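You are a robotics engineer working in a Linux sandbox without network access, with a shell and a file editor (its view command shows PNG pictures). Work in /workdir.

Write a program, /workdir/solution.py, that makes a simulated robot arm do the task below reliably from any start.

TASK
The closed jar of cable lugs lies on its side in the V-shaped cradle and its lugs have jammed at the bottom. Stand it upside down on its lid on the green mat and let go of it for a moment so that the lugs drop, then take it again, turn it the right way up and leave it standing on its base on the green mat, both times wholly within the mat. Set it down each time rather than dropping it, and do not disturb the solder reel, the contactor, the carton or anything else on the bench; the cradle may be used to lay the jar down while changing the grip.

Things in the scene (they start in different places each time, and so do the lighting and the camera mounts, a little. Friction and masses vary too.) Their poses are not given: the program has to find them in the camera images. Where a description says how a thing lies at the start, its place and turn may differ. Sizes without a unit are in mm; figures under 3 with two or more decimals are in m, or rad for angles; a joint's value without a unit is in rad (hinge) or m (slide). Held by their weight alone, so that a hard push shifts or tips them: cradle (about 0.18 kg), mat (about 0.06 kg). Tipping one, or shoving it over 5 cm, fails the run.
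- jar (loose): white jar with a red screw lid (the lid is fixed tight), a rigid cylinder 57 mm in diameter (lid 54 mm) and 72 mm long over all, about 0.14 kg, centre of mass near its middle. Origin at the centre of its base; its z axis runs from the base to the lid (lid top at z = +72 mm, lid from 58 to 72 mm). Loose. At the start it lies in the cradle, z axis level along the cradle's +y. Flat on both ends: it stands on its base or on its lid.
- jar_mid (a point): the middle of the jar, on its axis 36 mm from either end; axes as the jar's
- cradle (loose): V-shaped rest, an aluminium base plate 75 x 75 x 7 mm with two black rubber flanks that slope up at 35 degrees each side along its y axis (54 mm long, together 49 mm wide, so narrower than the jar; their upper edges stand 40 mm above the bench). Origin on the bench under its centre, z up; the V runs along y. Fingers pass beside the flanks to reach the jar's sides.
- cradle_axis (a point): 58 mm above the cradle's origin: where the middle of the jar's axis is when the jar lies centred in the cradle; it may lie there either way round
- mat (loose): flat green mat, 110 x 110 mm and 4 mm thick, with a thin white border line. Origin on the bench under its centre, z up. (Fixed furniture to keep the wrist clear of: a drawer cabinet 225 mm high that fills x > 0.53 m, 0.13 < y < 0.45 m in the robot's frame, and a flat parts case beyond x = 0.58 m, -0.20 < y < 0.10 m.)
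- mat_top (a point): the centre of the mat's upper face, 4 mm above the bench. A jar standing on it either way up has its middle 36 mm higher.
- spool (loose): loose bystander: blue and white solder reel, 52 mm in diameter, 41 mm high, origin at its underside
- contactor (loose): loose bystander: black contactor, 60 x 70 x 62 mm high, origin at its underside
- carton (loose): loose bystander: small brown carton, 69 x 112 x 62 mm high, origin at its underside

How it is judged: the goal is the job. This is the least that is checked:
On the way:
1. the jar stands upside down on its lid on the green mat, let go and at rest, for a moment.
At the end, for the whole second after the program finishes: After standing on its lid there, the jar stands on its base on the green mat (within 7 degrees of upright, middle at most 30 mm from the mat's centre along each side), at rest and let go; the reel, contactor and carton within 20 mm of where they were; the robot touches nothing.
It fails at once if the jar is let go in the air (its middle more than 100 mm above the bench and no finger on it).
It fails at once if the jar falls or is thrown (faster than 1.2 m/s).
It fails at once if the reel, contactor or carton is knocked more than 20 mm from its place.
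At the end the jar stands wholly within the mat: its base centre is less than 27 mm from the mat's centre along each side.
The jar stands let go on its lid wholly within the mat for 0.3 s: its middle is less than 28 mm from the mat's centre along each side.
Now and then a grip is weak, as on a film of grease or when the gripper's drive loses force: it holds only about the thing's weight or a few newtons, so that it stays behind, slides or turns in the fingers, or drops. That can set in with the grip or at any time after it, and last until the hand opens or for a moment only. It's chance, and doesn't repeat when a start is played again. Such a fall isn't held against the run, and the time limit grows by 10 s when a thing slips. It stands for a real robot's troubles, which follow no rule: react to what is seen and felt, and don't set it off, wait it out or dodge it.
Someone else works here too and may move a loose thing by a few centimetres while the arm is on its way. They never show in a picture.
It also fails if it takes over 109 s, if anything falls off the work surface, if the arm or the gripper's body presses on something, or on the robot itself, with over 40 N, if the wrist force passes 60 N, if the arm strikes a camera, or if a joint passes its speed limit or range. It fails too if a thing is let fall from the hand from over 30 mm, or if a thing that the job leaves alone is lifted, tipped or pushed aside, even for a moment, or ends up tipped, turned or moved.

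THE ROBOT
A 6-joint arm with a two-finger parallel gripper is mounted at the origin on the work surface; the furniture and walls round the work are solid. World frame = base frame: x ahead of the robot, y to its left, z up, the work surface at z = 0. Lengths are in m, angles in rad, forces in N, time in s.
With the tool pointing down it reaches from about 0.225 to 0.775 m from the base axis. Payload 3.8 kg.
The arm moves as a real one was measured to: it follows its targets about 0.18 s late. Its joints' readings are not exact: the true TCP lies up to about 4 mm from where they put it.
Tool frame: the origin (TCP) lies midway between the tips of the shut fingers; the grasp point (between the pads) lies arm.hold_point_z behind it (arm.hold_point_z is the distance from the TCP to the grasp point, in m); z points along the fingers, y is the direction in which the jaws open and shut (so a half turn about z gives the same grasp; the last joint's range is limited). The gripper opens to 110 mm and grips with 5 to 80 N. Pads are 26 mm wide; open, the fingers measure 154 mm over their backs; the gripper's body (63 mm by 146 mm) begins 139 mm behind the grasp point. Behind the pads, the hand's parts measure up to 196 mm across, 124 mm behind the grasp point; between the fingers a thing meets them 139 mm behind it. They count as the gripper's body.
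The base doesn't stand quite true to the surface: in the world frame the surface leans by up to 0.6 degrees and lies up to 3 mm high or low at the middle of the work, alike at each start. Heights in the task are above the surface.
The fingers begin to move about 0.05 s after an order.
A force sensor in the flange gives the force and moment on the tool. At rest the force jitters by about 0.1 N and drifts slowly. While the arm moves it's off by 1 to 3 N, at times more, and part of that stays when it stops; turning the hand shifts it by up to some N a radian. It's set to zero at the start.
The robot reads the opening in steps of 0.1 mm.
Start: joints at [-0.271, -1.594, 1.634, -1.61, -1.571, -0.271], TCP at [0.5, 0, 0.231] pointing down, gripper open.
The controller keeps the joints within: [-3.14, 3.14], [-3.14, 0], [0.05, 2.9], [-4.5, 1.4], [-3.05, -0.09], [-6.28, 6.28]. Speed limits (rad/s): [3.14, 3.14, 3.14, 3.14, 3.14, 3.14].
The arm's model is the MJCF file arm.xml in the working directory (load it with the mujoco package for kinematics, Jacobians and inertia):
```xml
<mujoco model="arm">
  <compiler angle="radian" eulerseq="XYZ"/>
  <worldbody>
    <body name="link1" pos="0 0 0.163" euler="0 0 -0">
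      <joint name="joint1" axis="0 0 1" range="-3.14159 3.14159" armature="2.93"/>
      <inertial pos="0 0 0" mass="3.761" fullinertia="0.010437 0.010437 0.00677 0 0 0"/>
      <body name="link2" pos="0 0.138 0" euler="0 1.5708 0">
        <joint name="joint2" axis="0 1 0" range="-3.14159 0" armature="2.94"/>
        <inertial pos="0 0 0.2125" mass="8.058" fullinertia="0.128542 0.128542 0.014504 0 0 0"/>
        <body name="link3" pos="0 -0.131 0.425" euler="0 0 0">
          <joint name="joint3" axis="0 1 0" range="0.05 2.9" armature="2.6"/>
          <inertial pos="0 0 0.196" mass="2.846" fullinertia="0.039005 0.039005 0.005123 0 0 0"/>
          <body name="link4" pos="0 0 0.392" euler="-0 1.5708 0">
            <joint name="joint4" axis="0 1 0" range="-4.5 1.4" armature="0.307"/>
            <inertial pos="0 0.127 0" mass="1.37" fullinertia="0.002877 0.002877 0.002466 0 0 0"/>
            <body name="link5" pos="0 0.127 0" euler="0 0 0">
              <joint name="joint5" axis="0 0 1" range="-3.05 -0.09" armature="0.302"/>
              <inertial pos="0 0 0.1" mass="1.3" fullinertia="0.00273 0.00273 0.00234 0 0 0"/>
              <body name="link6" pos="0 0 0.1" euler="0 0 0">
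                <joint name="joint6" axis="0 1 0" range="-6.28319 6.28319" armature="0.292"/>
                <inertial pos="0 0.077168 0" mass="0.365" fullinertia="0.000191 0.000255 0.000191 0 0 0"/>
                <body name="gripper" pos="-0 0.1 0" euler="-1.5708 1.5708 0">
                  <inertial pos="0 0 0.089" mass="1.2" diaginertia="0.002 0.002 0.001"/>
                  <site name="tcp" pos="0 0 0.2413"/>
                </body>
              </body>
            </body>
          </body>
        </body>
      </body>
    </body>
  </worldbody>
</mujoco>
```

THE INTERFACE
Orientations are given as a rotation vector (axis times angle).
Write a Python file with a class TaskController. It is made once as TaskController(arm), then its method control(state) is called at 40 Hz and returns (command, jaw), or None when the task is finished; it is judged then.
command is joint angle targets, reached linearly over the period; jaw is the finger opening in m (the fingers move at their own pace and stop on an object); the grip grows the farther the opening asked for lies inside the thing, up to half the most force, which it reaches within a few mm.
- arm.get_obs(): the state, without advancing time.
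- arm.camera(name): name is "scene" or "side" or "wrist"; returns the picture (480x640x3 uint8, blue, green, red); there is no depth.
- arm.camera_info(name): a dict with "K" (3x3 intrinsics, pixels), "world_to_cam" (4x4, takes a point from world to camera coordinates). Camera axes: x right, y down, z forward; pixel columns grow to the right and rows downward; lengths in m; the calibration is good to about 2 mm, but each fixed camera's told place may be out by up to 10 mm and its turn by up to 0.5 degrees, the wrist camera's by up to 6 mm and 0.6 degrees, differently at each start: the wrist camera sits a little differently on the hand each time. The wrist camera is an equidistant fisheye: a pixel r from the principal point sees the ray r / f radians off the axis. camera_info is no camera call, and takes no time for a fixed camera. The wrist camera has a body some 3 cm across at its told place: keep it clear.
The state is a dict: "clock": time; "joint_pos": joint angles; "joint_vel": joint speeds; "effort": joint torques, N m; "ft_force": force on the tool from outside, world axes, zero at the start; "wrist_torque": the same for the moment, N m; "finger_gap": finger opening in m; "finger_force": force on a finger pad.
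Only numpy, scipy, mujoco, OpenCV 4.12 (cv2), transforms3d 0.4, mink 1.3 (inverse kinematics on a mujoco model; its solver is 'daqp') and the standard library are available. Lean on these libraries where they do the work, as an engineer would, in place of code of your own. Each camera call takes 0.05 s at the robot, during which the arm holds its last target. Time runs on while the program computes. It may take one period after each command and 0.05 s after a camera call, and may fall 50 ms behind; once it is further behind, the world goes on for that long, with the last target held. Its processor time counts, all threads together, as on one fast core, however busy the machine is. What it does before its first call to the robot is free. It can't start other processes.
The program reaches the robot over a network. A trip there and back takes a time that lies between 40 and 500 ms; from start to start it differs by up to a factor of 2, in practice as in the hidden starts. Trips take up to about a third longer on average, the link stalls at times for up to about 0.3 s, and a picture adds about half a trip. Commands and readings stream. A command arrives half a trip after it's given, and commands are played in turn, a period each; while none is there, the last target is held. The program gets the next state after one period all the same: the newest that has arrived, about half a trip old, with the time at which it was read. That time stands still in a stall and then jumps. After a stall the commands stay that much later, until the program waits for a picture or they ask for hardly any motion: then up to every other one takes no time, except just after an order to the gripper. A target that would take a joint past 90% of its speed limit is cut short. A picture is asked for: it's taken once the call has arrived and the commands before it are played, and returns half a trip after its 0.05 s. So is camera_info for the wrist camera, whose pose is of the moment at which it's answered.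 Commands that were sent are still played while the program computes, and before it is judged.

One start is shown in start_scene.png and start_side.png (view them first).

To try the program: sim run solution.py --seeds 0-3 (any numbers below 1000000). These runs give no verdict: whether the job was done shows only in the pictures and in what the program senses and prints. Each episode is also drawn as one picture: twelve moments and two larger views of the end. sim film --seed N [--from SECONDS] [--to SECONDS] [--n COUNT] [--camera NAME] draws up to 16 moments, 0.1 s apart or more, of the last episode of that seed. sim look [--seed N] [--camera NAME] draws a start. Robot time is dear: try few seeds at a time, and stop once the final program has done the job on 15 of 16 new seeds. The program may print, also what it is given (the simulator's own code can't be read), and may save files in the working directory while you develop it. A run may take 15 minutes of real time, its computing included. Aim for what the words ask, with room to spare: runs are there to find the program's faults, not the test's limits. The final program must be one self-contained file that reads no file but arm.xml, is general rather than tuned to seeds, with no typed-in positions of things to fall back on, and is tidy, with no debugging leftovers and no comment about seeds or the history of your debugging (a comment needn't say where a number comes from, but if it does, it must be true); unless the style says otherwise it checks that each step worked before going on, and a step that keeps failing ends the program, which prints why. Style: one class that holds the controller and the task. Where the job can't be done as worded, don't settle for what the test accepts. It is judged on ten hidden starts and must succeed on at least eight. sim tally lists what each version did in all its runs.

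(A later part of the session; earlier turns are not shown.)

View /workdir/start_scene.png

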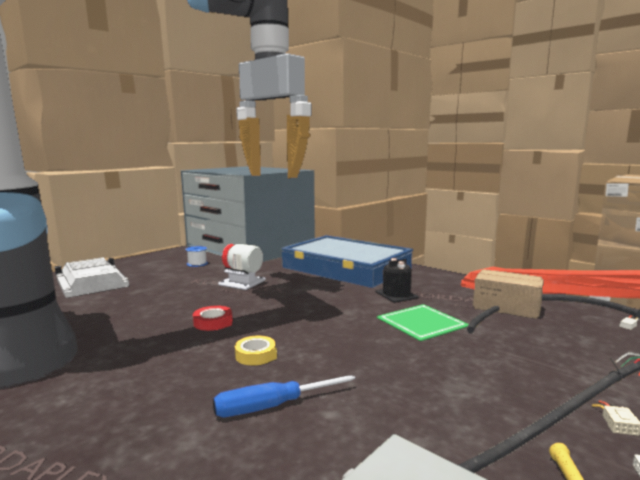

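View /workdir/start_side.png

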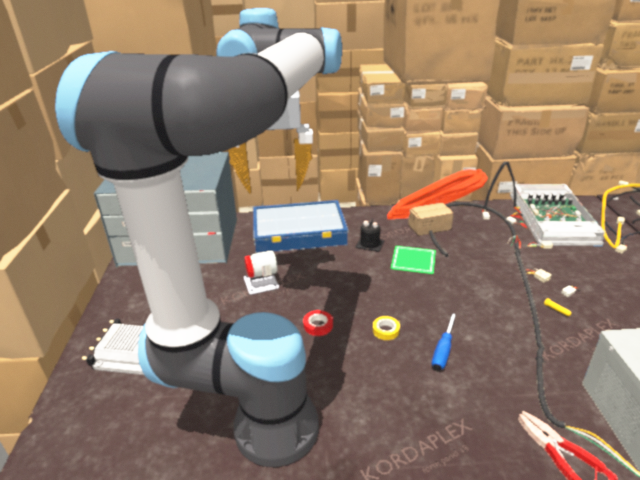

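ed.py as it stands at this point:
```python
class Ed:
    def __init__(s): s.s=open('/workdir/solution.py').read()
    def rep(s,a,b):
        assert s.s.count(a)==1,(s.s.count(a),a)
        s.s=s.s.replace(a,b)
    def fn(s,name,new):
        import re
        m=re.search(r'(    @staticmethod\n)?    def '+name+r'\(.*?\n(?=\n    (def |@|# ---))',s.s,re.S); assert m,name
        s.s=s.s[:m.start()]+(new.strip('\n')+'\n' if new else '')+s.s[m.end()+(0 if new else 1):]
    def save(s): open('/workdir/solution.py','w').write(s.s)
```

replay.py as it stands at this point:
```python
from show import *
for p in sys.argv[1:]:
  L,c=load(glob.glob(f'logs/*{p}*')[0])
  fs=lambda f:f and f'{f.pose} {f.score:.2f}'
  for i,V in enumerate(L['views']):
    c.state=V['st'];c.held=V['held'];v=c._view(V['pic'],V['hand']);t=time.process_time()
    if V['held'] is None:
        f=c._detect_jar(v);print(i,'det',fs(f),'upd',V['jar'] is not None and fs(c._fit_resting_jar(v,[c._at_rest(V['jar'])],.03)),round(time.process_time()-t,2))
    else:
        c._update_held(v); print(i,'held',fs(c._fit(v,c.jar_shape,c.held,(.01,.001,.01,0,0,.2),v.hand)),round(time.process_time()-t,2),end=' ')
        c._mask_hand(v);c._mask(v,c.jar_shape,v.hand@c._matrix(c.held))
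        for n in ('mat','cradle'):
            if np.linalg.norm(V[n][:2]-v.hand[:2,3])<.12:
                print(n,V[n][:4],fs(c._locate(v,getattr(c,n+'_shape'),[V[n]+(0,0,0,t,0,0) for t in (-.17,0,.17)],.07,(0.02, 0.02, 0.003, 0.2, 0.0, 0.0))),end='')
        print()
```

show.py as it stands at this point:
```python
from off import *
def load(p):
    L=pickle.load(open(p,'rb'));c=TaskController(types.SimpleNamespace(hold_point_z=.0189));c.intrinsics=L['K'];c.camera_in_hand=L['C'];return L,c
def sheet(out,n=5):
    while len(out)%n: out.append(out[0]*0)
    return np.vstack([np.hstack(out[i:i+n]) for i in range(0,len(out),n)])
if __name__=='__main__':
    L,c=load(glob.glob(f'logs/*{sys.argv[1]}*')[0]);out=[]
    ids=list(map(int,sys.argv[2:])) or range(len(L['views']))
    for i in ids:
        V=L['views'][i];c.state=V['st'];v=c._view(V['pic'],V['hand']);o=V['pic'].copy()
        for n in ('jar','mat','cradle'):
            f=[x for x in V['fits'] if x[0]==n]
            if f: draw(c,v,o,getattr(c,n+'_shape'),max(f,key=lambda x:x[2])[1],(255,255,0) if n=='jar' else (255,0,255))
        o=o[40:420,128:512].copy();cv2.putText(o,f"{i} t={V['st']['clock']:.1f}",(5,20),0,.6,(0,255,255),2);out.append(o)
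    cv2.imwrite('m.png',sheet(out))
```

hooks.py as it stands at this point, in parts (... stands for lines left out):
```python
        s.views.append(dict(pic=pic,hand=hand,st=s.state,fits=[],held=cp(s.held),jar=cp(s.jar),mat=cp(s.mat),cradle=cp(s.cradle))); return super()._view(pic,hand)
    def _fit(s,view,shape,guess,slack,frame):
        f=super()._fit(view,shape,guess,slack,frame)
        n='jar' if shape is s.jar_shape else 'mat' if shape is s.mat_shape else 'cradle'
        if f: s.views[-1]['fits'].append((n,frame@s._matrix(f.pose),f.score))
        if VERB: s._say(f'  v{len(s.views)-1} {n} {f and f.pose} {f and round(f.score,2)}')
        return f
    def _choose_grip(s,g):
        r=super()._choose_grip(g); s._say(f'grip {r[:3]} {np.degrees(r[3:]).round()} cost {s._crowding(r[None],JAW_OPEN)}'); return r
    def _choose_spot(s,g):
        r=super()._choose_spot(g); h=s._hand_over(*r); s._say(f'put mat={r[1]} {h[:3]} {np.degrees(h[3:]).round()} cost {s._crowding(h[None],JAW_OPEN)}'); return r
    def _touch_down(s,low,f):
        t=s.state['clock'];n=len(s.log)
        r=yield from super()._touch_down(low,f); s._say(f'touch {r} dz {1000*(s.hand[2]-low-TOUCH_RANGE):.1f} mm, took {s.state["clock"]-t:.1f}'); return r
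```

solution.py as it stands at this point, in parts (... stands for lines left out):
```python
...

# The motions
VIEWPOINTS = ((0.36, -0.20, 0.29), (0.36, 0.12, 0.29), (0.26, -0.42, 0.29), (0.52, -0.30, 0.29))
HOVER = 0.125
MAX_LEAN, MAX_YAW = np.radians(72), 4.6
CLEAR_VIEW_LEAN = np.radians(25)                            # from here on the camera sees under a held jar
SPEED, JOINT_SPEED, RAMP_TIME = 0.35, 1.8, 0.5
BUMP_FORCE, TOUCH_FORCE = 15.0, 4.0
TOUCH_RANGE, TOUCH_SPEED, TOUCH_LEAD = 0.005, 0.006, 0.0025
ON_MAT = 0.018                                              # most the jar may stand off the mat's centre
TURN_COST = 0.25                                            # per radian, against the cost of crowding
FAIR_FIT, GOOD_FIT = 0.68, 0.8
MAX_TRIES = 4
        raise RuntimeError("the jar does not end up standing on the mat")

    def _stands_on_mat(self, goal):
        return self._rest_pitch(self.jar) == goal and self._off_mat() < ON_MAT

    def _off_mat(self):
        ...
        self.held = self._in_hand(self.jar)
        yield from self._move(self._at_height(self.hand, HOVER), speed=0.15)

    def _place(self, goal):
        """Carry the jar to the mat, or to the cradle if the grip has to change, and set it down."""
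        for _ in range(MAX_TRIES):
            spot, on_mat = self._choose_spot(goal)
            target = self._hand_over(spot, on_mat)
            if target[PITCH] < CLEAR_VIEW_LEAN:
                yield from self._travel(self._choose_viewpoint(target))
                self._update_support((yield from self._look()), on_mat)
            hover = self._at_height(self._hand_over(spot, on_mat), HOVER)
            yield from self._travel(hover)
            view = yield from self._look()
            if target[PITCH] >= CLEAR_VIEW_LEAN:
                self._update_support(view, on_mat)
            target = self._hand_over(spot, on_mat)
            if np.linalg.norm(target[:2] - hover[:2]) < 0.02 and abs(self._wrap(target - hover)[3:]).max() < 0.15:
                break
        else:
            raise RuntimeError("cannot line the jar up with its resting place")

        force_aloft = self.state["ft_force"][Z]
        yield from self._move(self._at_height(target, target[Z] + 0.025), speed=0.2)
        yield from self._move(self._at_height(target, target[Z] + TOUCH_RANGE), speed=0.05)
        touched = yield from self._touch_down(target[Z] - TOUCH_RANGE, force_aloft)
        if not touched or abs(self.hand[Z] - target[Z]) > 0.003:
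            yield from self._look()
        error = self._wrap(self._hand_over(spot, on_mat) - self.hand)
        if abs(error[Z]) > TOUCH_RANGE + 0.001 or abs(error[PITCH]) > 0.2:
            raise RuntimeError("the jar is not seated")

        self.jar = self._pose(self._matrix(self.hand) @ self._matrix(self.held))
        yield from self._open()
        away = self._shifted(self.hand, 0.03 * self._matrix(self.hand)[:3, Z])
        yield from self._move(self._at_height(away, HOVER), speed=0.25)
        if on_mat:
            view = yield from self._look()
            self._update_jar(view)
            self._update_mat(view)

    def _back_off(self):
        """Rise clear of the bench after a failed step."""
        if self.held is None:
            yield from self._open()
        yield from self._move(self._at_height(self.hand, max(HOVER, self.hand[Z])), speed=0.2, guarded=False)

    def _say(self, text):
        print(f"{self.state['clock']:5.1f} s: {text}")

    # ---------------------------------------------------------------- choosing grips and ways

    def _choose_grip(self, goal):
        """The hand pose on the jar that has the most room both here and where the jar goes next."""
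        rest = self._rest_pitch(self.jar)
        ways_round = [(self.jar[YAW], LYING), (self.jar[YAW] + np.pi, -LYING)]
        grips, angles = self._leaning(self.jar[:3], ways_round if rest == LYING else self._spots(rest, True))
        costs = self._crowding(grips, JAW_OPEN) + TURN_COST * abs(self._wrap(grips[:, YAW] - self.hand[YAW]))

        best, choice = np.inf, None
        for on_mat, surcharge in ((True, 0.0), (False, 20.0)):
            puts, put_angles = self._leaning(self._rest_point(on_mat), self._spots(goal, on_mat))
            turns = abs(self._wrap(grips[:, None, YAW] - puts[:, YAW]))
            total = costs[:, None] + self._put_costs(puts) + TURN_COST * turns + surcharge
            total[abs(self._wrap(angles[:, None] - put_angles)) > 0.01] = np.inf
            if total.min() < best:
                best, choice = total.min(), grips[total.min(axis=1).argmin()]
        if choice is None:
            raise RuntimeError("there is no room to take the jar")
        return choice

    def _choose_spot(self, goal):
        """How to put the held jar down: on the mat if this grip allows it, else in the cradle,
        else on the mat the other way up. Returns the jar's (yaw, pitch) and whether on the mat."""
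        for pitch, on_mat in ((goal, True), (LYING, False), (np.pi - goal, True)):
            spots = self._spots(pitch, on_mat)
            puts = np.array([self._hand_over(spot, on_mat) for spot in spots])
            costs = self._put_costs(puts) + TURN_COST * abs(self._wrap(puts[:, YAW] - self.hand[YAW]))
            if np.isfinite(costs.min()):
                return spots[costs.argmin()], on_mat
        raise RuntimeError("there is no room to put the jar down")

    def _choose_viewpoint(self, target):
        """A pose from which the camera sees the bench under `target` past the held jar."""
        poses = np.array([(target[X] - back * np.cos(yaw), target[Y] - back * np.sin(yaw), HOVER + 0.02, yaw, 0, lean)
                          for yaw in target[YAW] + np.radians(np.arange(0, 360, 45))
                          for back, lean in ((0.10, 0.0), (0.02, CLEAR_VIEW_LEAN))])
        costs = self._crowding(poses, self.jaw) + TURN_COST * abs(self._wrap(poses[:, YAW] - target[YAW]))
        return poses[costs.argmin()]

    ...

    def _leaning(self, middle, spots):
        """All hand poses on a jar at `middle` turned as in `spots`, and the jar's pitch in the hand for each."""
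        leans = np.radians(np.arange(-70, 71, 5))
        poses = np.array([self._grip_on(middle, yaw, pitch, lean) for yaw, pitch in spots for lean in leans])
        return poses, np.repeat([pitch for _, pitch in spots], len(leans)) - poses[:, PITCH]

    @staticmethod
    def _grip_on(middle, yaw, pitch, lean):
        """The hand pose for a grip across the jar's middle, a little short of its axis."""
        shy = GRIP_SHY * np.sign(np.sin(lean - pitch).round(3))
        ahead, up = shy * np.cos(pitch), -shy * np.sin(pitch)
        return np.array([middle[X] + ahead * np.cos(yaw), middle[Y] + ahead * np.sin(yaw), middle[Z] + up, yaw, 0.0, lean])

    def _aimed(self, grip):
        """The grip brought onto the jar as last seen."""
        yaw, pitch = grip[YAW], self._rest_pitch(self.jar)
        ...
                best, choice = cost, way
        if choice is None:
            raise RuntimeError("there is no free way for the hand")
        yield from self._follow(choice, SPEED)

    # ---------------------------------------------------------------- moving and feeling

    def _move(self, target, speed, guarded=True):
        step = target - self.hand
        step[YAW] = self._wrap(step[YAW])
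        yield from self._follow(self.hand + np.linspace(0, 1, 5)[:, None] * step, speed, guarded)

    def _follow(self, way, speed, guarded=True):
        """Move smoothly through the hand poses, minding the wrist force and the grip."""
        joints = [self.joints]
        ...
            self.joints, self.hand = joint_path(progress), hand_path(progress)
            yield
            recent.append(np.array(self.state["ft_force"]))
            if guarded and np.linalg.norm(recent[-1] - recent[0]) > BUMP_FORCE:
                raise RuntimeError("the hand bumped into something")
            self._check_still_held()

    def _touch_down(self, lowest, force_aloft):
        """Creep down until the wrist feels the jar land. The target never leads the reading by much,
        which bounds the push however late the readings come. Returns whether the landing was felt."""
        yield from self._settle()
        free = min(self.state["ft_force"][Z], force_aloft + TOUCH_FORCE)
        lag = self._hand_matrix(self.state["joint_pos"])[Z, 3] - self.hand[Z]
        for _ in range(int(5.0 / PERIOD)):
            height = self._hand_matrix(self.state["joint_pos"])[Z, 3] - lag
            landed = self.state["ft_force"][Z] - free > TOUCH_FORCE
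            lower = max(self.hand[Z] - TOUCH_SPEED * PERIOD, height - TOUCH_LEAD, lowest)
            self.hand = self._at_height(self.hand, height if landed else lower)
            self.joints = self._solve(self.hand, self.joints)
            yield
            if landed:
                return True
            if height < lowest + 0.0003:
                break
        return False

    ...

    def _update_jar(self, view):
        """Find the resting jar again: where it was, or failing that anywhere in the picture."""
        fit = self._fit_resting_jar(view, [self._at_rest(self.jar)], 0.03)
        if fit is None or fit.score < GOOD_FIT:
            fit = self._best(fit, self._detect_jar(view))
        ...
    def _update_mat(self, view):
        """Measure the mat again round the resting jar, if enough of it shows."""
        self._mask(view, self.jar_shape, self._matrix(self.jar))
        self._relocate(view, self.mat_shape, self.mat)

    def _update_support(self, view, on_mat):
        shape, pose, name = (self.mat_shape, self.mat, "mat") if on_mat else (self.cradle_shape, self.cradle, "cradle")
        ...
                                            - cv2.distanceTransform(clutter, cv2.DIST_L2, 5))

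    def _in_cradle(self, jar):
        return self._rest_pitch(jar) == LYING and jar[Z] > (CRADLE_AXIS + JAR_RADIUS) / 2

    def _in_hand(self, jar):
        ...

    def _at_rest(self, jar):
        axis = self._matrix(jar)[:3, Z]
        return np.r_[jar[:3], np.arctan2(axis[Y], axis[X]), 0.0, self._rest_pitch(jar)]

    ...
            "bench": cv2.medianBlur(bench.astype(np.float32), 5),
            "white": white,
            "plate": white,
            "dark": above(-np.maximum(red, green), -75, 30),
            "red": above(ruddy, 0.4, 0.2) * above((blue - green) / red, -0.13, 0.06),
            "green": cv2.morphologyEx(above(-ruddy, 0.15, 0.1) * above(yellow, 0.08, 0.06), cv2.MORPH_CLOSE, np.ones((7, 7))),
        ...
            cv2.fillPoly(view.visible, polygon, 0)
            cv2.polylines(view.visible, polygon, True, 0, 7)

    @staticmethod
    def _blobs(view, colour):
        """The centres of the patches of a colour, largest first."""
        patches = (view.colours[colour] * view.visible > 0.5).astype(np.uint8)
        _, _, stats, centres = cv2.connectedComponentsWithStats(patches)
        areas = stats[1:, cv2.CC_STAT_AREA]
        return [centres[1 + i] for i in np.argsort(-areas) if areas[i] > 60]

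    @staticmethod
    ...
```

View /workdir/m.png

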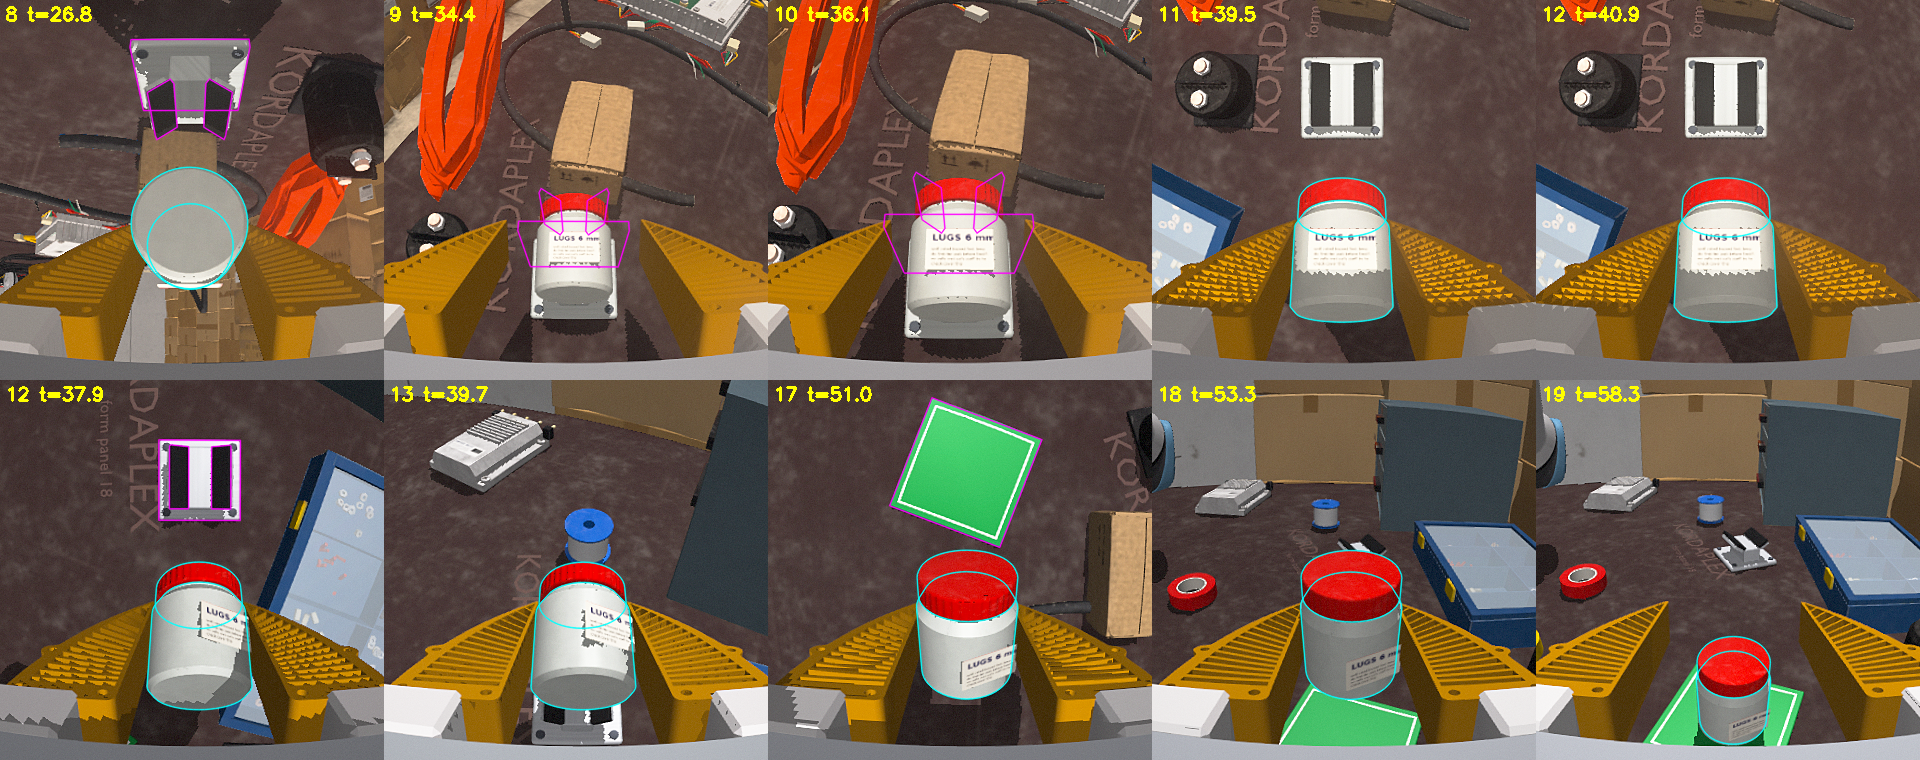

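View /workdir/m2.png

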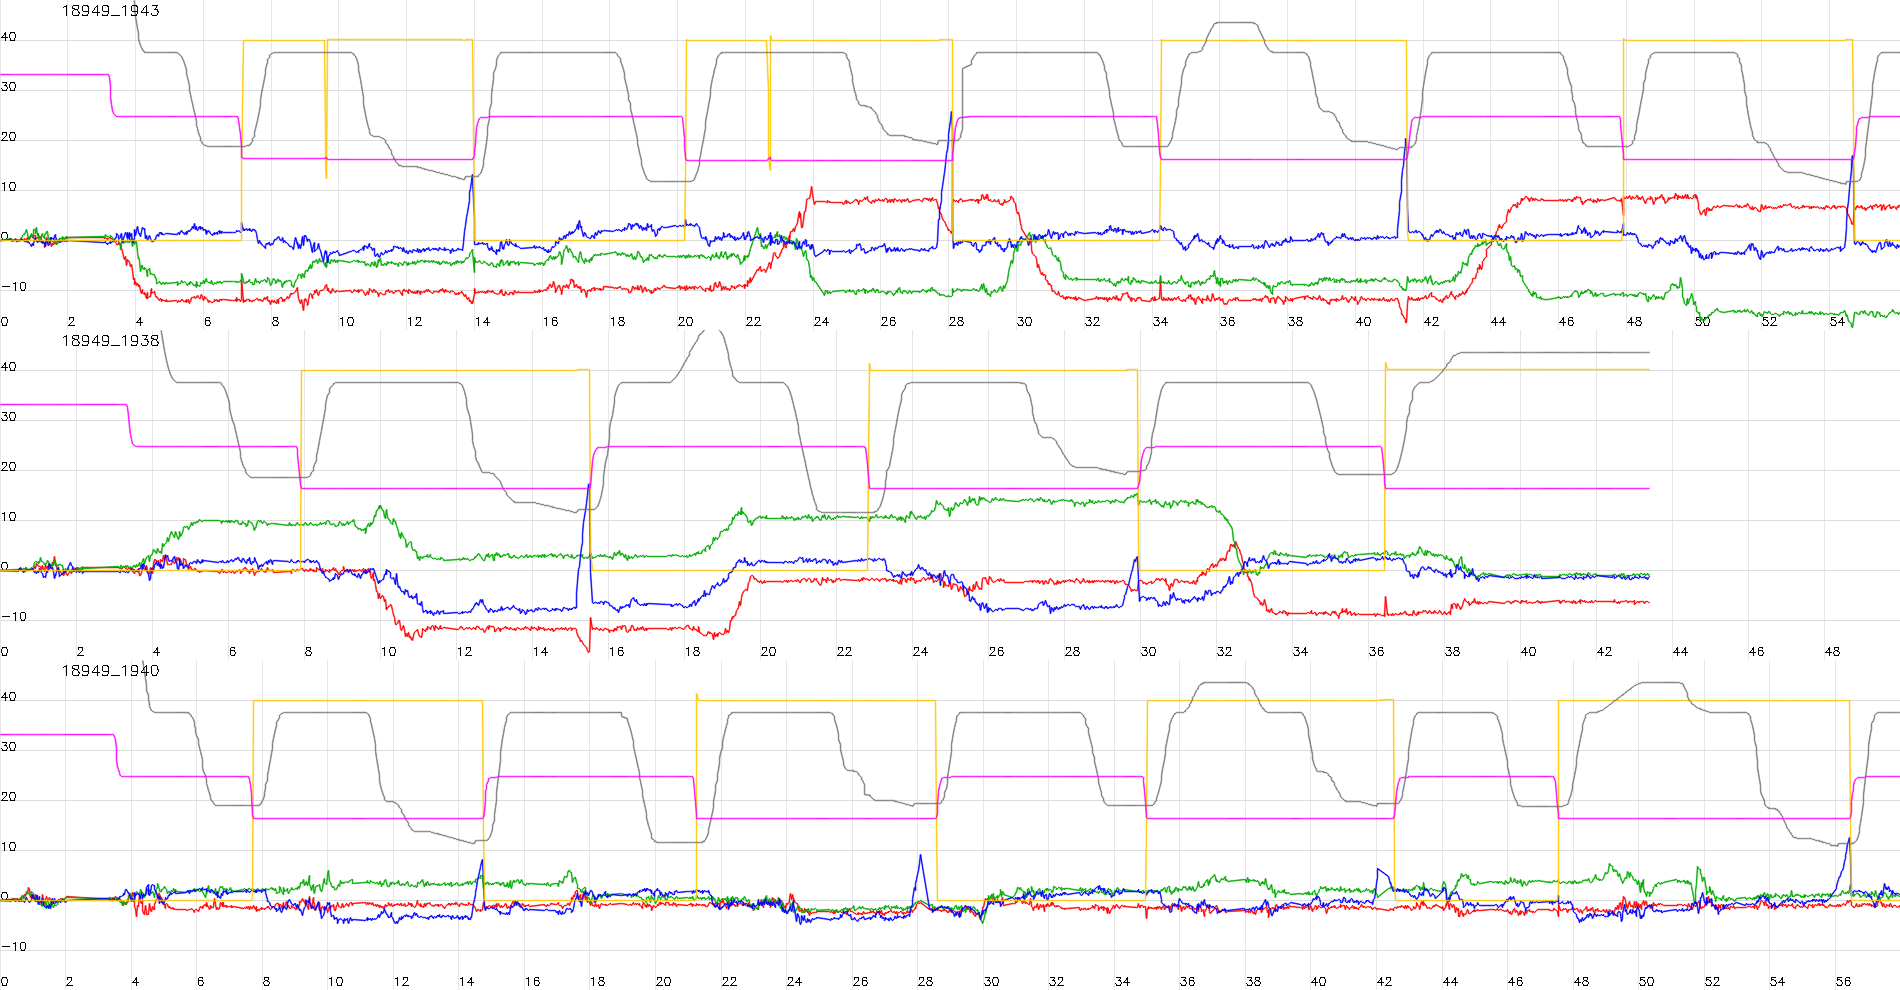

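```bash
cd /workdir; export OMP_NUM_THREADS=1 OPENBLAS_NUM_THREADS=1; python - <<'E'
from ed import Ed
e=Ed()
e.rep('''"dark": above(-np.maximum(red, green), -75, 30),''','''"dark": above(0.25 * cv2.dilate(green, np.ones((41, 41))) - green, -38, 20),''')
e.rep("BUMP_FORCE, TOUCH_FORCE = 15.0, 4.0","BUMP_FORCE, TRAVEL_BUMP_FORCE, TOUCH_FORCE = 12.0, 25.0, 3.5")
e.rep("TOUCH_RANGE, TOUCH_SPEED, TOUCH_LEAD = 0.005, 0.006, 0.0025","TOUCH_RANGE, TOUCH_SPEED, TOUCH_LEAD = 0.007, 0.004, 0.0016")
e.rep("int(5.0 / PERIOD)","int(7.0 / PERIOD)")
e.rep("def _move(self, target, speed, guarded=True)","def _move(self, target, speed, bump=BUMP_FORCE)")
e.rep("step, speed, guarded)","step, speed, bump)")
e.rep("def _follow(self, way, speed, guarded=True)","def _follow(self, way, speed, bump)")
e.rep("if guarded and np.linalg.norm(recent[-1] - recent[0]) > BUMP_FORCE","if np.linalg.norm(recent[-1] - recent[0]) > bump")
e.rep("self._follow(choice, SPEED)","self._follow(choice, SPEED, TRAVEL_BUMP_FORCE)")
e.rep("guarded=False","bump=np.inf")
e.fn('_place','''
    def _place(self, goal):
        """Carry the jar to the mat, or to the cradle if the grip has to change, and set it down."""
        spot, on_mat = yield from self._line_up(goal)
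        for height, speed in ((0.025, 0.2), (TOUCH_RANGE, 0.03)):
            yield from self._move(self._shifted(self._hand_over(spot, on_mat), (0, 0, height)), speed)
            yield from self._look()
            self._check_over(spot, on_mat, height - 0.015, "the jar shifted in the fingers")
        yield from self._touch_down(self._hand_over(spot, on_mat)[Z] - TOUCH_RANGE)
        yield from self._look()
        self._check_over(spot, on_mat, 0.0, "the jar is not seated")

        self.jar = self._at_rest(self._matrix(self.hand) @ self._matrix(self.held))
        yield from self._open()
        yield from self._move(self._at_height(self._shifted(self.hand, 0.03 * self._matrix(self.hand)[:3, Z]), HOVER),
                              speed=0.2, bump=TRAVEL_BUMP_FORCE)
        if on_mat:
            yield from self._inspect_mat()

    def _line_up(self, goal):
        """Hover over the jar's next resting place, with that place and the jar's seat in the hand freshly seen."""
        seen_from_hover = True
        for _ in range(MAX_TRIES):
            spot, on_mat = self._choose_spot(goal)
            shape, place = (self.mat_shape, self.mat) if on_mat else (self.cradle_shape, self.cradle)
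            target = self._hand_over(spot, on_mat)
            look_first = target[PITCH] < CLEAR_VIEW_LEAN or not seen_from_hover
            if look_first:
                yield from self._travel(self._choose_viewpoint(target))
                if not self._relocate((yield from self._look()), shape, place):
                    raise RuntimeError("cannot make out the " + ("mat" if on_mat else "cradle"))
            yield from self._travel(self._at_height(self._hand_over(spot, on_mat), HOVER))
            view = yield from self._look()
            if not look_first and not self._relocate(view, shape, place):
                seen_from_hover = False
                continue
            error = self._wrap(self._hand_over(spot, on_mat) - self.hand)
            if np.linalg.norm(error[:2]) < 0.02 and abs(error[3:]).max() < 0.15:
                return spot, on_mat
        raise RuntimeError("cannot line the jar up with its resting place")

    def _check_over(self, spot, on_mat, height, complaint):
        """Check that the held jar is square to its resting place and about `height` above it."""
        error = self._wrap(self.hand - self._hand_over(spot, on_mat))
        if np.linalg.norm(error[:2]) > 0.01 or abs(error[Z] - height) > TOUCH_RANGE + 0.001 or abs(error[PITCH]) > 0.15:
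            raise RuntimeError(complaint)

    def _inspect_mat(self):
        """See where jar and mat are after letting go, from another side if the hand hides the mat."""
        for _ in range(2):
            view = yield from self._look()
            self._update_jar(view)
            if self._update_mat(view):
                return
            yield from self._travel(self._choose_viewpoint(np.r_[self.jar[:3], self.hand[3:]]))
        self.jar = None
        raise RuntimeError("cannot make out the mat")
''')
e.rep('''        for height, speed in ((0.025, 0.2), (TOUCH_RANGE, 0.03)):
            yield from self._move(self._shifted(self._hand_over(spot, on_mat), (0, 0, height)), speed)
            yield from self._look()
            self._check_over(spot, on_mat, height - 0.015, "the jar shifted in the fingers")
        yield from self._touch_down(self._hand_over(spot, on_mat)[Z] - TOUCH_RANGE)
''','''        yield from self._move(self._shifted(self._hand_over(spot, on_mat), (0, 0, LAST_LOOK)), speed=0.15)
        yield from self._look()
        self._check_over(spot, on_mat, LAST_LOOK, "the jar shifted in the fingers")
        target, force_aloft = self._hand_over(spot, on_mat), self.state["ft_force"][Z]
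        yield from self._move(self._shifted(target, (0, 0, TOUCH_RANGE)), speed=0.03)
        yield from self._touch_down(target[Z] - TOUCH_RANGE, force_aloft)
''')
e.rep("HOVER = 0.125","HOVER, LAST_LOOK = 0.125, 0.022")
e.rep("        self._relocate(view, self.mat_shape, self.mat)\n","        return self._relocate(view, self.mat_shape, self.mat)\n")
e.fn('_update_support','')
e.fn('_at_rest','''
    @staticmethod
    def _at_rest(placed):
        """The pose, squared to the bench, of a jar whose frame is `placed`."""
        axis = placed[:3, Z]
        pitch = UPRIGHT if axis[Z] > 0.7 else LID_DOWN if axis[Z] < -0.7 else LYING
        return np.r_[placed[:3, 3], np.arctan2(axis[Y], axis[X]), 0.0, pitch]
''')
e.fn('_rest_pitch','')
e.rep("[self._at_rest(self.jar)]","[self.jar]")
e.s=e.s.replace("self._rest_pitch(self.jar)","self.jar[PITCH]").replace("self._rest_pitch(jar)","jar[PITCH]")
e.fn('_touch_down','''
    def _touch_down(self, lowest, force_aloft):
        """Creep down until the wrist feels the jar land, or to `lowest` if the jar gives way in a weak grip.
        The target never leads the reading by much, which bounds the push however late the readings come."""
        yield from self._settle()
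        free = min(self.state["ft_force"][Z], force_aloft + TOUCH_FORCE)
        sag = self._hand_matrix(self.state["joint_pos"])[Z, 3] - self.hand[Z]
        for _ in range(int(7.0 / PERIOD)):
            height = self._hand_matrix(self.state["joint_pos"])[Z, 3] - sag
            landed = self.state["ft_force"][Z] - free > TOUCH_FORCE or height < lowest
            lower = max(self.hand[Z] - TOUCH_SPEED * PERIOD, height - TOUCH_LEAD)
            self.hand = self._at_height(self.hand, height if landed else lower)
            self.joints = self._solve(self.hand, self.joints)
            yield
            if landed:
                return
''')
e.fn('_choose_grip','''
    def _choose_grip(self, goal):
        """The hand pose on the jar that has the most room both here and where the jar goes next."""
        options = [self._best_grip(self.jar, goal, on_mat, self.hand[YAW]) for on_mat in (True, False)]
        cost, grip = min(options, key=lambda option: option[0])
        if not np.isfinite(cost):
            raise RuntimeError("there is no room to take the jar")
        return grip

    def _best_grip(self, jar, goal, on_mat, hand_yaw):
        """The cost and the pose of the best grip for taking a resting jar to the mat or to the cradle."""
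        ways_round = [(jar[YAW], LYING), (jar[YAW] + np.pi, -LYING)]
        grips, angles = self._leaning(jar[:3], ways_round if jar[PITCH] == LYING else self._spots(jar[PITCH], True))
        spots = self._spots(goal, on_mat)
        puts, put_angles = self._leaning(self._rest_point(on_mat), spots)
        here = self._crowding(grips, JAW_OPEN) + self._turn_cost(grips[:, YAW] - hand_yaw)
        there = self._put_costs(puts) + np.repeat(self._regrip_costs(spots, goal, on_mat), len(LEANS))
        total = here[:, None] + there + self._turn_cost(grips[:, None, YAW] - puts[:, YAW])
        total[abs(self._wrap(angles[:, None] - put_angles)) > 0.01] = np.inf
        return total.min(), grips[total.min(axis=1).argmin()]

    def _regrip_costs(self, spots, goal, on_mat):
        """What it will cost to take the jar on from each spot to the mat."""
        if on_mat:
            return np.zeros(len(spots))
        lying = [np.r_[self._rest_point(False), yaw + np.pi * (pitch < 0), 0.0, LYING] for yaw, pitch in spots]
        costs = [self._best_grip(jar, goal, True, yaw)[0] for jar, (yaw, _) in zip(lying, spots)]
        return REGRIP_COST + np.minimum(costs, REGRIP_COST)

    def _turn_cost(self, angle):
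        return TURN_COST * abs(self._wrap(angle))
''')
e.rep('''            costs = self._put_costs(puts) + TURN_COST * abs(self._wrap(puts[:, YAW] - self.hand[YAW]))
            if np.isfinite(costs.min()):
                return spots[costs.argmin()], on_mat
''','''            costs = self._put_costs(puts) + self._turn_cost(puts[:, YAW] - self.hand[YAW])
            if np.isfinite(costs.min()):
                return spots[(costs + self._regrip_costs(spots, goal, on_mat)).argmin()], on_mat
''')
e.rep("TURN_COST * abs(self._wrap(poses[:, YAW] - target[YAW]))","self._turn_cost(poses[:, YAW] - target[YAW])")
e.rep("        leans = np.radians(np.arange(-70, 71, 5))\n","")
e.rep("for lean in leans])","for lean in LEANS])");e.rep("len(leans)","len(LEANS)")
e.rep("MAX_LEAN, MAX_YAW =","LEANS = np.radians(np.arange(-70, 71, 5))\nMAX_LEAN, MAX_YAW =")
e.rep("TURN_COST = 0.25                                            # per radian, against the cost of crowding","TURN_COST, REGRIP_COST = 0.25, 20.0                         # per radian and per regrip, weighed against crowding")
e.save()
E
sed -i 's/\[c._at_rest(V\[.jar.\])\]/[c._at_rest(c._matrix(V["jar"]))]/' replay.py
sed -i "s/n='jar' if shape is s.jar_shape else/n='jar' if shape[-1][0]=='red' else/; s/1000\*(s.hand\[2\]-low-TOUCH_RANGE)/1000*(s.hand[2]-low-TOUCH_RANGE)/" hooks.py
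python replay.py 18949_1938 1777 | grep cradle | cut -c60-
cat > plantest.py <<'E'
from show import *
import solution
rng=np.random.default_rng(int(sys.argv[1]))
L,c0=load(glob.glob('logs/18949_1943*')[0])
q0=np.array([-0.271296,-1.594296,1.6338,-1.610304,-1.5708,-0.271296])
def run(c,g):
    n=0
    for _ in g:
        n+=1;Q.append(c.joints.copy())
    return n*.025
for k in range(int(sys.argv[2])):
    c=TaskController(types.SimpleNamespace(hold_point_z=.0189));c.camera_in_hand=L['C'];c.clutter_distance=np.ones((200,300))
    c.state=dict(ft_force=np.zeros(3),finger_gap=.055);c.joints=q0.copy();c.hand=c._pose(c._hand_matrix(q0));Q=[q0]
    while 1:
        A=np.array([rng.uniform(.40,.53),rng.uniform(-.2,.07)]);B=np.array([rng.uniform(.33,.6),rng.uniform(-.48,-.2)])
        if np.linalg.norm(A-B)>.15 and np.linalg.norm(B)<.73: break
    if k%2: A,B=B,A
    yaw=np.pi/2+rng.uniform(-.4,1.0)
    c.cradle=np.r_[A,-.003,yaw,0,0];c.mat=np.r_[B,0,0,0,0];c.jar=np.r_[A,.055,yaw,0,LYING];msg='';T=0;t0=time.process_time();worst=0
    try:
        run(c,c._travel(np.r_[VIEWPOINTS[0],0,0,0]))
        for goal in (LID_DOWN,UPRIGHT):
            for it in range(5):
                c.jaw=JAW_OPEN;g=c._choose_grip(goal);h=c._shifted(g,.04*c._matrix(g)[:3,2]);h[2]=HOVER
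                T+=run(c,c._travel(h));run(c,c._move(g,.2));c.held=c._in_hand(c.jar);c.jaw=JAW_SHUT;run(c,c._move(c._at_height(g,HOVER),.2))
                spot,on=c._choose_spot(goal);t=c._hand_over(spot,on)
                if t[5]<CLEAR_VIEW_LEAN: T+=run(c,c._travel(c._choose_viewpoint(t)))
                T+=run(c,c._travel(c._at_height(t,HOVER)));run(c,c._move(t,.2))
                c.jar=c._at_rest(c._matrix(c.hand)@c._matrix(c.held));c.held=None;c.jaw=JAW_OPEN
                worst=max(worst,*c._crowding(np.array([g,t]),JAW_OPEN))
                run(c,c._move(c._at_height(c._shifted(c.hand,.03*c._matrix(c.hand)[:3,2]),HOVER),.2))
                msg+=f" [{np.degrees(g[5]):.0f}>{np.degrees(t[5]):.0f}{'m' if on else 'c'}]"
                if on and c.jar[5]==goal: break
            else: raise RuntimeError('loop')
    except RuntimeError as e: msg+=' FAIL '+str(e)
    Q=np.array(Q);print(A,B,round(np.degrees(yaw)),f'T={T:.0f} cpu={time.process_time()-t0:.1f} v={abs(np.diff(Q,axis=0)).max()*40:.1f} w={worst:.1f}',Q[:,[2,3,4,5]].min(0).round(1),Q[:,[2,3,4,5]].max(0).round(1),msg)
E
for i in 1 2 3 4; do python plantest.py $i 14 > pt$i.txt & done; wait; cat pt?.txt
```

```text
93 0.13 cradle [ 0.5698 -0.3242  0.      2.0811] [ 0.5726 -0.3295 -0.0027  2.0831  0.      0.    ] 0.84
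.95 0.12 cradle [ 0.5727 -0.3298 -0.0024 -1.0618] [ 0.5713 -0.3258 -0.0047 -1.0613  0.      0.    ] 0.86
.95 0.15 cradle [ 0.5727 -0.3298 -0.0024 -1.0618] [ 0.5713 -0.3257 -0.005  -1.0611  0.      0.    ] 0.85
.95 0.14 cradle [ 0.5727 -0.3298 -0.0024 -1.0618] [ 0.5713 -0.3258 -0.0049 -1.0621  0.      0.    ] 0.85
.95 0.11 cradle [ 0.5727 -0.3298 -0.0024 -1.0618] [ 0.5713 -0.3258 -0.0049 -1.0621  0.      0.    ] 0.85
93 0.11 cradle [ 0.5187 -0.0334  0.      1.6437] [ 0.5192 -0.0328 -0.0034  1.6343  0.      0.    ] 0.93
.93 0.14 cradle [ 0.5187 -0.0334  0.      1.6437] [ 0.5191 -0.0328 -0.0034  1.6362  0.      0.    ] 0.92
.93 0.14 cradle [ 0.5187 -0.0334  0.      1.6437] [ 0.5191 -0.0328 -0.0034  1.6366  0.      0.    ] 0.90
.93 0.12 cradle [ 0.5187 -0.0334  0.      1.6437] [ 0.5191 -0.0328 -0.0033  1.6363  0.      0.    ] 0.91
[0.4665 0.0566] [ 0.3689 -0.2144] 92 T=12 cpu=3.0 v=1.8 w=0.4 [ 1.6 -2.5 -2.3 -2.5] [ 2.4 -1.4 -0.9  1.4]  [-50>40m] [-45>45c] [0>0c] [-50>40m]
[ 0.4405 -0.3261] [0.455  0.0235] 69 T=9 cpu=1.9 v=1.8 w=0.5 [ 1.3 -2.6 -2.3 -2.8] [ 2.3 -1.  -1.  -0.3]  [-60>30m] [-50>40c] [-60>30m]
[ 0.498  -0.0547] [ 0.419  -0.2592] 91 T=8 cpu=2.0 v=1.8 w=0.7 [ 1.1 -2.9 -2.2 -3. ] [ 2.3 -0.8 -1.  -0.3]  [-50>40m] [-65>25c] [-50>40m]
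[ 0.4388 -0.423 ] [ 0.459  -0.1638] 88 T=9 cpu=2.0 v=1.8 w=0.3 [ 0.7 -3.1 -2.3 -2.8] [ 2.1 -0.9 -1.  -0.3]  [-45>45m] [-45>45c] [-45>45m]
[ 0.525  -0.0043] [ 0.4761 -0.4025] 80 T=9 cpu=2.1 v=1.8 w=2.3 [ 1.  -3.2 -2.3 -2.4] [ 2.3 -0.9 -0.6  1.8]  [-40>50m] [-55>35c] [-25>65m]
[ 0.3613 -0.3054] [ 0.5261 -0.0607] 129 T=11 cpu=2.1 v=1.8 w=2.9 [ 0.7 -2.8 -2.  -3.6] [ 2.4 -0.6 -0.4  0.9]  [-65>25m] [-25>65c] [-20>70m]
[0.4797 0.0477] [ 0.3407 -0.332 ] 104 T=13 cpu=2.7 v=1.8 w=0.4 [ 1.6 -2.5 -2.3 -2.6] [ 2.3 -1.3 -0.9  1.1]  [-50>40m] [-45>45c] [0>0c] [-50>40m]
[ 0.5602 -0.314 ] [ 0.4081 -0.0268] 88 T=9 cpu=1.9 v=1.8 w=0.4 [ 0.8 -2.6 -2.3 -2.7] [ 2.2 -1.  -1.1 -0.3]  [-45>45m] [-50>40c] [-45>45m]
[ 0.5092 -0.0624] [ 0.4679 -0.2692] 79 T=8 cpu=1.8 v=1.8 w=0.7 [ 0.9 -2.9 -2.3 -2.9] [ 2.2 -0.7 -1.  -0.3]  [-45>45m] [-65>25c] [-45>45m]
[ 0.5425 -0.4263] [ 0.5066 -0.0155] 131 T=12 cpu=1.8 v=1.8 w=0.9 [ 0.4 -3.6 -1.7 -5.6] [ 2.3 -1.  -0.6 -0.3]  [-25>65m] [-40>50c] [-25>65m]
[ 0.5139 -0.0726] [ 0.404 -0.478] 119 T=10 cpu=1.9 v=1.8 w=1.1 [ 0.6 -3.5 -2.3 -2.9] [ 2.4 -0.9 -1.2 -0.3]  [-45>45m] [-40>50c] [-45>45m]
[ 0.4061 -0.4197] [0.4936 0.0256] 118 T=13 cpu=1.8 v=1.8 w=1.1 [ 0.7 -3.4 -2.3 -5.2] [ 2.5 -0.9 -0.7  0.9]  [-40>50m] [-50>40c] [-30>60m]
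[0.5047 0.0602] [ 0.3706 -0.345 ] 139 T=10 cpu=2.1 v=1.8 w=2.8 [ 0.8 -3.  -2.1 -5.1] [ 2.4 -0.8 -0.8 -0.3]  [-45>45m] [-50>40c] [-45>45m]
[ 0.3366 -0.2914] [ 0.455  -0.0408] 141 T=9 cpu=2.0 v=1.8 w=1.5 [ 1.1 -2.7 -2.3 -3.6] [ 2.5 -0.9 -1.1 -0.3]  [-50>40m] [-65>25c] [-50>40m]
[ 0.434  -0.1194] [ 0.5498 -0.4543] 115 T=10 cpu=2.1 v=1.8 w=0.7 [ 0.9 -3.4 -1.9 -3. ] [ 2.4 -1.1 -0.6 -0.3]  [-45>45m] [-65>25c] [-45>45m]
[ 0.3449 -0.403 ] [ 0.4947 -0.1493] 120 T=10 cpu=2.2 v=1.8 w=0.7 [ 0.8 -3.  -2.3 -3.2] [ 2.3 -0.9 -0.9 -0.3]  [-45>45m] [-65>25c] [-45>45m]
[ 0.455 -0.029] [ 0.5912 -0.2887] 98 T=8 cpu=2.0 v=1.8 w=0.7 [ 0.8 -2.9 -2.1 -2.7] [ 2.2 -0.8 -0.9 -0.3]  [-50>40m] [-65>25c] [-50>40m]
[ 0.5795 -0.3481] [ 0.5008 -0.1141] 123 T=11 cpu=2.1 v=1.8 w=0.7 [ 0.7 -3.3 -1.9 -5.5] [ 2.3 -0.9 -0.6 -0.3]  [-25>65m] [-45>45c] [-25>65m]
[0.4884 0.0293] [ 0.504  -0.3662] 109 T=13 cpu=3.1 v=1.8 w=0.3 [ 1.6 -3.3 -2.1 -2.6] [ 2.2 -1.3 -0.8  1. ]  [-45>45m] [-45>45c] [0>0c] [-45>45m]
[ 0.4483 -0.2302] [0.4771 0.0328] 116 T=9 cpu=2.2 v=1.8 w=0.7 [ 0.9 -3.  -2.  -3. ] [ 2.4 -0.8 -0.9 -0.3]  [-55>35m] [-65>25c] [-55>35m]
[ 0.5078 -0.0655] [ 0.517  -0.3851] 109 T=9 cpu=1.9 v=1.8 w=0.7 [ 0.7 -3.4 -2.1 -2.7] [ 2.2 -0.8 -1.  -0.3]  [-40>50m] [-55>35c] [-40>50m]
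[ 0.5555 -0.3722] [0.4593 0.0424] 145 T=12 cpu=2.3 v=1.8 w=0.7 [ 0.6 -3.4 -1.7 -5.8] [ 2.3 -1.  -0.7 -0.3]  [-25>65m] [-45>45c] [-25>65m]
[0.477  0.0068] [ 0.4399 -0.4251] 81 T=9 cpu=2.0 v=1.8 w=0.8 [ 1.  -2.8 -2.3 -2.4] [ 2.2 -0.8 -0.8  1.8]  [-45>45m] [-45>45c] [-25>65m]
[ 0.3604 -0.4744] [ 0.4236 -0.037 ] 134 T=11 cpu=2.0 v=1.8 w=0.5 [ 0.7 -3.  -2.5 -3.6] [ 2.3 -1.  -1.  -0.3]  [-35>55m] [-55>35c] [-35>55m]
[ 0.4129 -0.0783] [ 0.4619 -0.3063] 108 T=9 cpu=1.9 v=1.8 w=0.7 [ 0.8 -3.  -2.  -2.9] [ 2.4 -0.6 -1.1 -0.3]  [-55>35m] [-65>25c] [-55>35m]
[ 0.4851 -0.3072] [0.5219 0.0026] 108 T=12 cpu=1.7 v=1.8 w=0.9 [ 0.7 -3.9 -2.4 -2.9] [ 2.4 -0.8 -1.2 -0.1]  [-50>40m] [-25>65c] [-50>40m]
[ 0.5254 -0.1388] [ 0.516  -0.3246] 70 T=8 cpu=1.9 v=1.8 w=2.1 [ 1.3 -2.1 -2.4 -2.7] [ 1.9 -1.  -0.8 -0.3]  [-40>50m] [-65>25c] [-40>50m]
[ 0.5418 -0.4764] [0.4385 0.0503] 91 T=11 cpu=2.1 v=1.8 w=1.3 [ 0.6 -2.9 -2.7 -2.6] [ 2.2 -1.1 -1.1 -0.3]  [-25>65m] [-45>45c] [-25>65m]
[ 0.4111 -0.1361] [ 0.5463 -0.317 ] 75 T=8 cpu=1.9 v=1.8 w=0.4 [ 1.1 -2.4 -2.3 -2.6] [ 2.2 -1.2 -1.  -0.3]  [-50>40m] [-45>45c] [-50>40m]
[ 0.3731 -0.2743] [ 0.4563 -0.0707] 76 T=8 cpu=2.1 v=1.8 w=0.4 [ 1.5 -2.6 -2.3 -2.8] [ 2.3 -1.2 -1.  -0.3]  [-50>40m] [-50>40c] [-50>40m]
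[ 0.4509 -0.0605] [ 0.4463 -0.3157] 126 T=11 cpu=2.2 v=1.8 w=0.7 [ 0.8 -2.8 -1.9 -3. ] [ 2.4 -0.6 -1.1 -0.3]  [-65>25m] [-65>25c] [-65>25m]
[ 0.5051 -0.2851] [ 0.5243 -0.1233] 91 T=10 cpu=2.1 v=1.8 w=1.2 [ 0.7 -2.8 -2.3 -2.9] [ 2.4 -0.6 -1.   1.1]  [-65>25m] [-25>65c] [-45>45m]
[0.4002 0.0628] [ 0.4106 -0.3921] 139 T=12 cpu=2.5 v=1.8 w=0.9 [ 0.8 -2.8 -1.9 -3.4] [ 2.5 -0.7 -1.1 -0.3]  [-65>25m] [-65>25c] [-65>25m]
[ 0.5388 -0.4715] [ 0.4761 -0.0727] 124 T=0 cpu=0.5 v=0.8 w=0.0 [ 1.6 -1.6 -1.6 -0.8] [ 1.7 -1.5 -1.6 -0.3]  FAIL a pose is out of the arm's reach
[ 0.4269 -0.0299] [ 0.4105 -0.2723] 125 T=9 cpu=2.0 v=1.8 w=0.7 [ 0.8 -2.7 -2.  -3. ] [ 2.4 -0.6 -1.1 -0.3]  [-60>30m] [-65>25c] [-60>30m]
[ 0.5076 -0.2888] [0.4284 0.0241] 133 T=10 cpu=2.1 v=1.8 w=0.6 [ 0.5 -3.1 -2.4 -3.1] [ 2.3 -0.7 -1.1 -0.3]  [-45>45m] [-55>35c] [-45>45m]
[0.4557 0.0049] [ 0.5672 -0.4514] 135 T=11 cpu=2.3 v=1.8 w=0.7 [ 0.8 -3.4 -1.9 -3.2] [ 2.4 -1.1 -0.6 -0.3]  [-45>45m] [-65>25c] [-45>45m]
[ 0.3695 -0.2844] [ 0.4512 -0.0705] 91 T=8 cpu=1.9 v=1.8 w=0.7 [ 1.3 -2.6 -2.3 -2.9] [ 2.3 -1.  -1.  -0.3]  [-50>40m] [-65>25c] [-50>40m]
[ 0.5132 -0.1256] [ 0.4817 -0.3681] 116 T=10 cpu=2.0 v=1.8 w=1.1 [ 0.7 -3.3 -2.3 -2.9] [ 2.4 -0.9 -1.2 -0.3]  [-45>45m] [-40>50c] [-45>45m]
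[ 0.5317 -0.2694] [ 0.4256 -0.1513] 113 T=9 cpu=1.9 v=1.8 w=0.3 [ 0.7 -3.2 -2.3 -2.9] [ 2.2 -0.8 -1.1 -0.3]  [-45>45m] [-45>45c] [-45>45m]
[ 0.5197 -0.1444] [ 0.5597 -0.4327] 144 T=10 cpu=2.1 v=1.8 w=1.2 [ 0.7 -3.7 -1.6 -3.5] [ 2.4 -0.8 -0.8 -0.3]  [-35>55m] [-60>30c] [-35>55m]
[ 0.5921 -0.2596] [ 0.4811 -0.0361] 130 T=11 cpu=2.1 v=1.8 w=1.3 [ 0.7 -3.2 -1.8 -5.6] [ 2.3 -0.9 -0.7 -0.3]  [-30>60m] [-50>40c] [-30>60m]
[ 0.479  -0.0983] [ 0.5465 -0.4311] 137 T=11 cpu=2.1 v=1.8 w=0.7 [ 0.7 -3.4 -1.7 -3.2] [ 2.4 -0.7 -0.8 -0.3]  [-45>45m] [-65>25c] [-45>45m]
[ 0.4588 -0.3595] [0.4707 0.0436] 130 T=11 cpu=2.1 v=1.8 w=0.6 [ 0.8 -3.1 -1.7 -5.6] [ 2.3 -0.8 -0.8 -0.3]  [-35>55m] [-55>35c] [-35>55m]
[ 0.4231 -0.0356] [ 0.5203 -0.216 ] 120 T=10 cpu=2.0 v=1.8 w=0.7 [ 1.2 -2.8 -2.1 -3.9] [ 2.4 -0.9 -0.6  0.9]  [-65>25m] [-40>50c] [-25>65m]
[ 0.4633 -0.3399] [ 0.4173 -0.0656] 144 T=14 cpu=1.9 v=1.8 w=0.6 [ 0.7 -2.9 -2.4 -5.6] [ 2.4 -0.9 -0.9  1.9]  [-40>50m] [-50>40c] [-30>60m]
[ 0.4455 -0.1396] [ 0.471  -0.3005] 142 T=10 cpu=2.2 v=1.8 w=0.8 [ 0.8 -2.9 -1.6 -3.2] [ 2.5 -0.6 -1.1 -0.3]  [-65>25m] [-65>25c] [-65>25m]
[ 0.581  -0.3423] [ 0.4757 -0.1277] 121 T=12 cpu=2.3 v=1.8 w=0.7 [ 0.7 -3.3 -1.9 -5.6] [ 2.3 -0.9 -0.6 -0.3]  [-25>65m] [-45>45c] [-25>65m]
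[ 0.4248 -0.0758] [ 0.4277 -0.4322] 85 T=9 cpu=2.1 v=1.8 w=0.3 [ 0.6 -3.2 -2.3 -2.9] [ 2.2 -0.8 -1.1 -0.3]  [-45>45m] [-45>45c] [-45>45m]
[ 0.4332 -0.2729] [0.5251 0.0387] 70 T=11 cpu=2.2 v=1.8 w=2.9 [ 0.6 -2.9 -2.3 -3.4] [ 2.4 -0.7 -0.9 -0.3]  [-65>25m] [-50>40c] [-65>25m]
[ 0.519 -0.055] [ 0.5515 -0.4027] 97 T=9 cpu=2.0 v=1.8 w=1.7 [ 0.9 -3.7 -2.3 -2.7] [ 2.1 -0.9 -0.8 -0.3]  [-30>60m] [-60>30c] [-30>60m]
[ 0.446  -0.3401] [0.4452 0.0626] 144 T=13 cpu=1.8 v=1.8 w=0.7 [ 0.5 -2.9 -2.3 -5.5] [ 2.4 -0.6 -0.8  1.4]  [-40>50m] [-40>50c] [-30>60m]
[ 0.5174 -0.0933] [ 0.413 -0.254] 76 T=8 cpu=1.7 v=1.8 w=1.5 [ 1.4 -2.1 -2.4 -2.8] [ 2.  -1.  -1.  -0.3]  [-40>50m] [-60>30c] [-40>50m]
[ 0.5778 -0.4146] [0.451  0.0366] 73 T=11 cpu=1.7 v=1.8 w=0.4 [ 0.7 -2.4 -2.3 -2.5] [ 2.2 -0.9 -0.9  0. ]  [-40>50m] [-50>40c] [-40>50m]
[ 0.5024 -0.0321] [ 0.3941 -0.3383] 73 T=9 cpu=2.0 v=1.8 w=0.7 [ 1.1 -2.7 -2.2 -6. ] [ 2.2 -0.8 -0.8 -0.3]  [-50>40m] [-40>50c] [-25>65m]
[ 0.5203 -0.4553] [ 0.491  -0.0578] 119 T=12 cpu=2.0 v=1.8 w=0.7 [ 0.5 -3.3 -1.8 -5.7] [ 2.3 -0.9 -0.7 -0.3]  [-25>65m] [-45>45c] [-25>65m]
```

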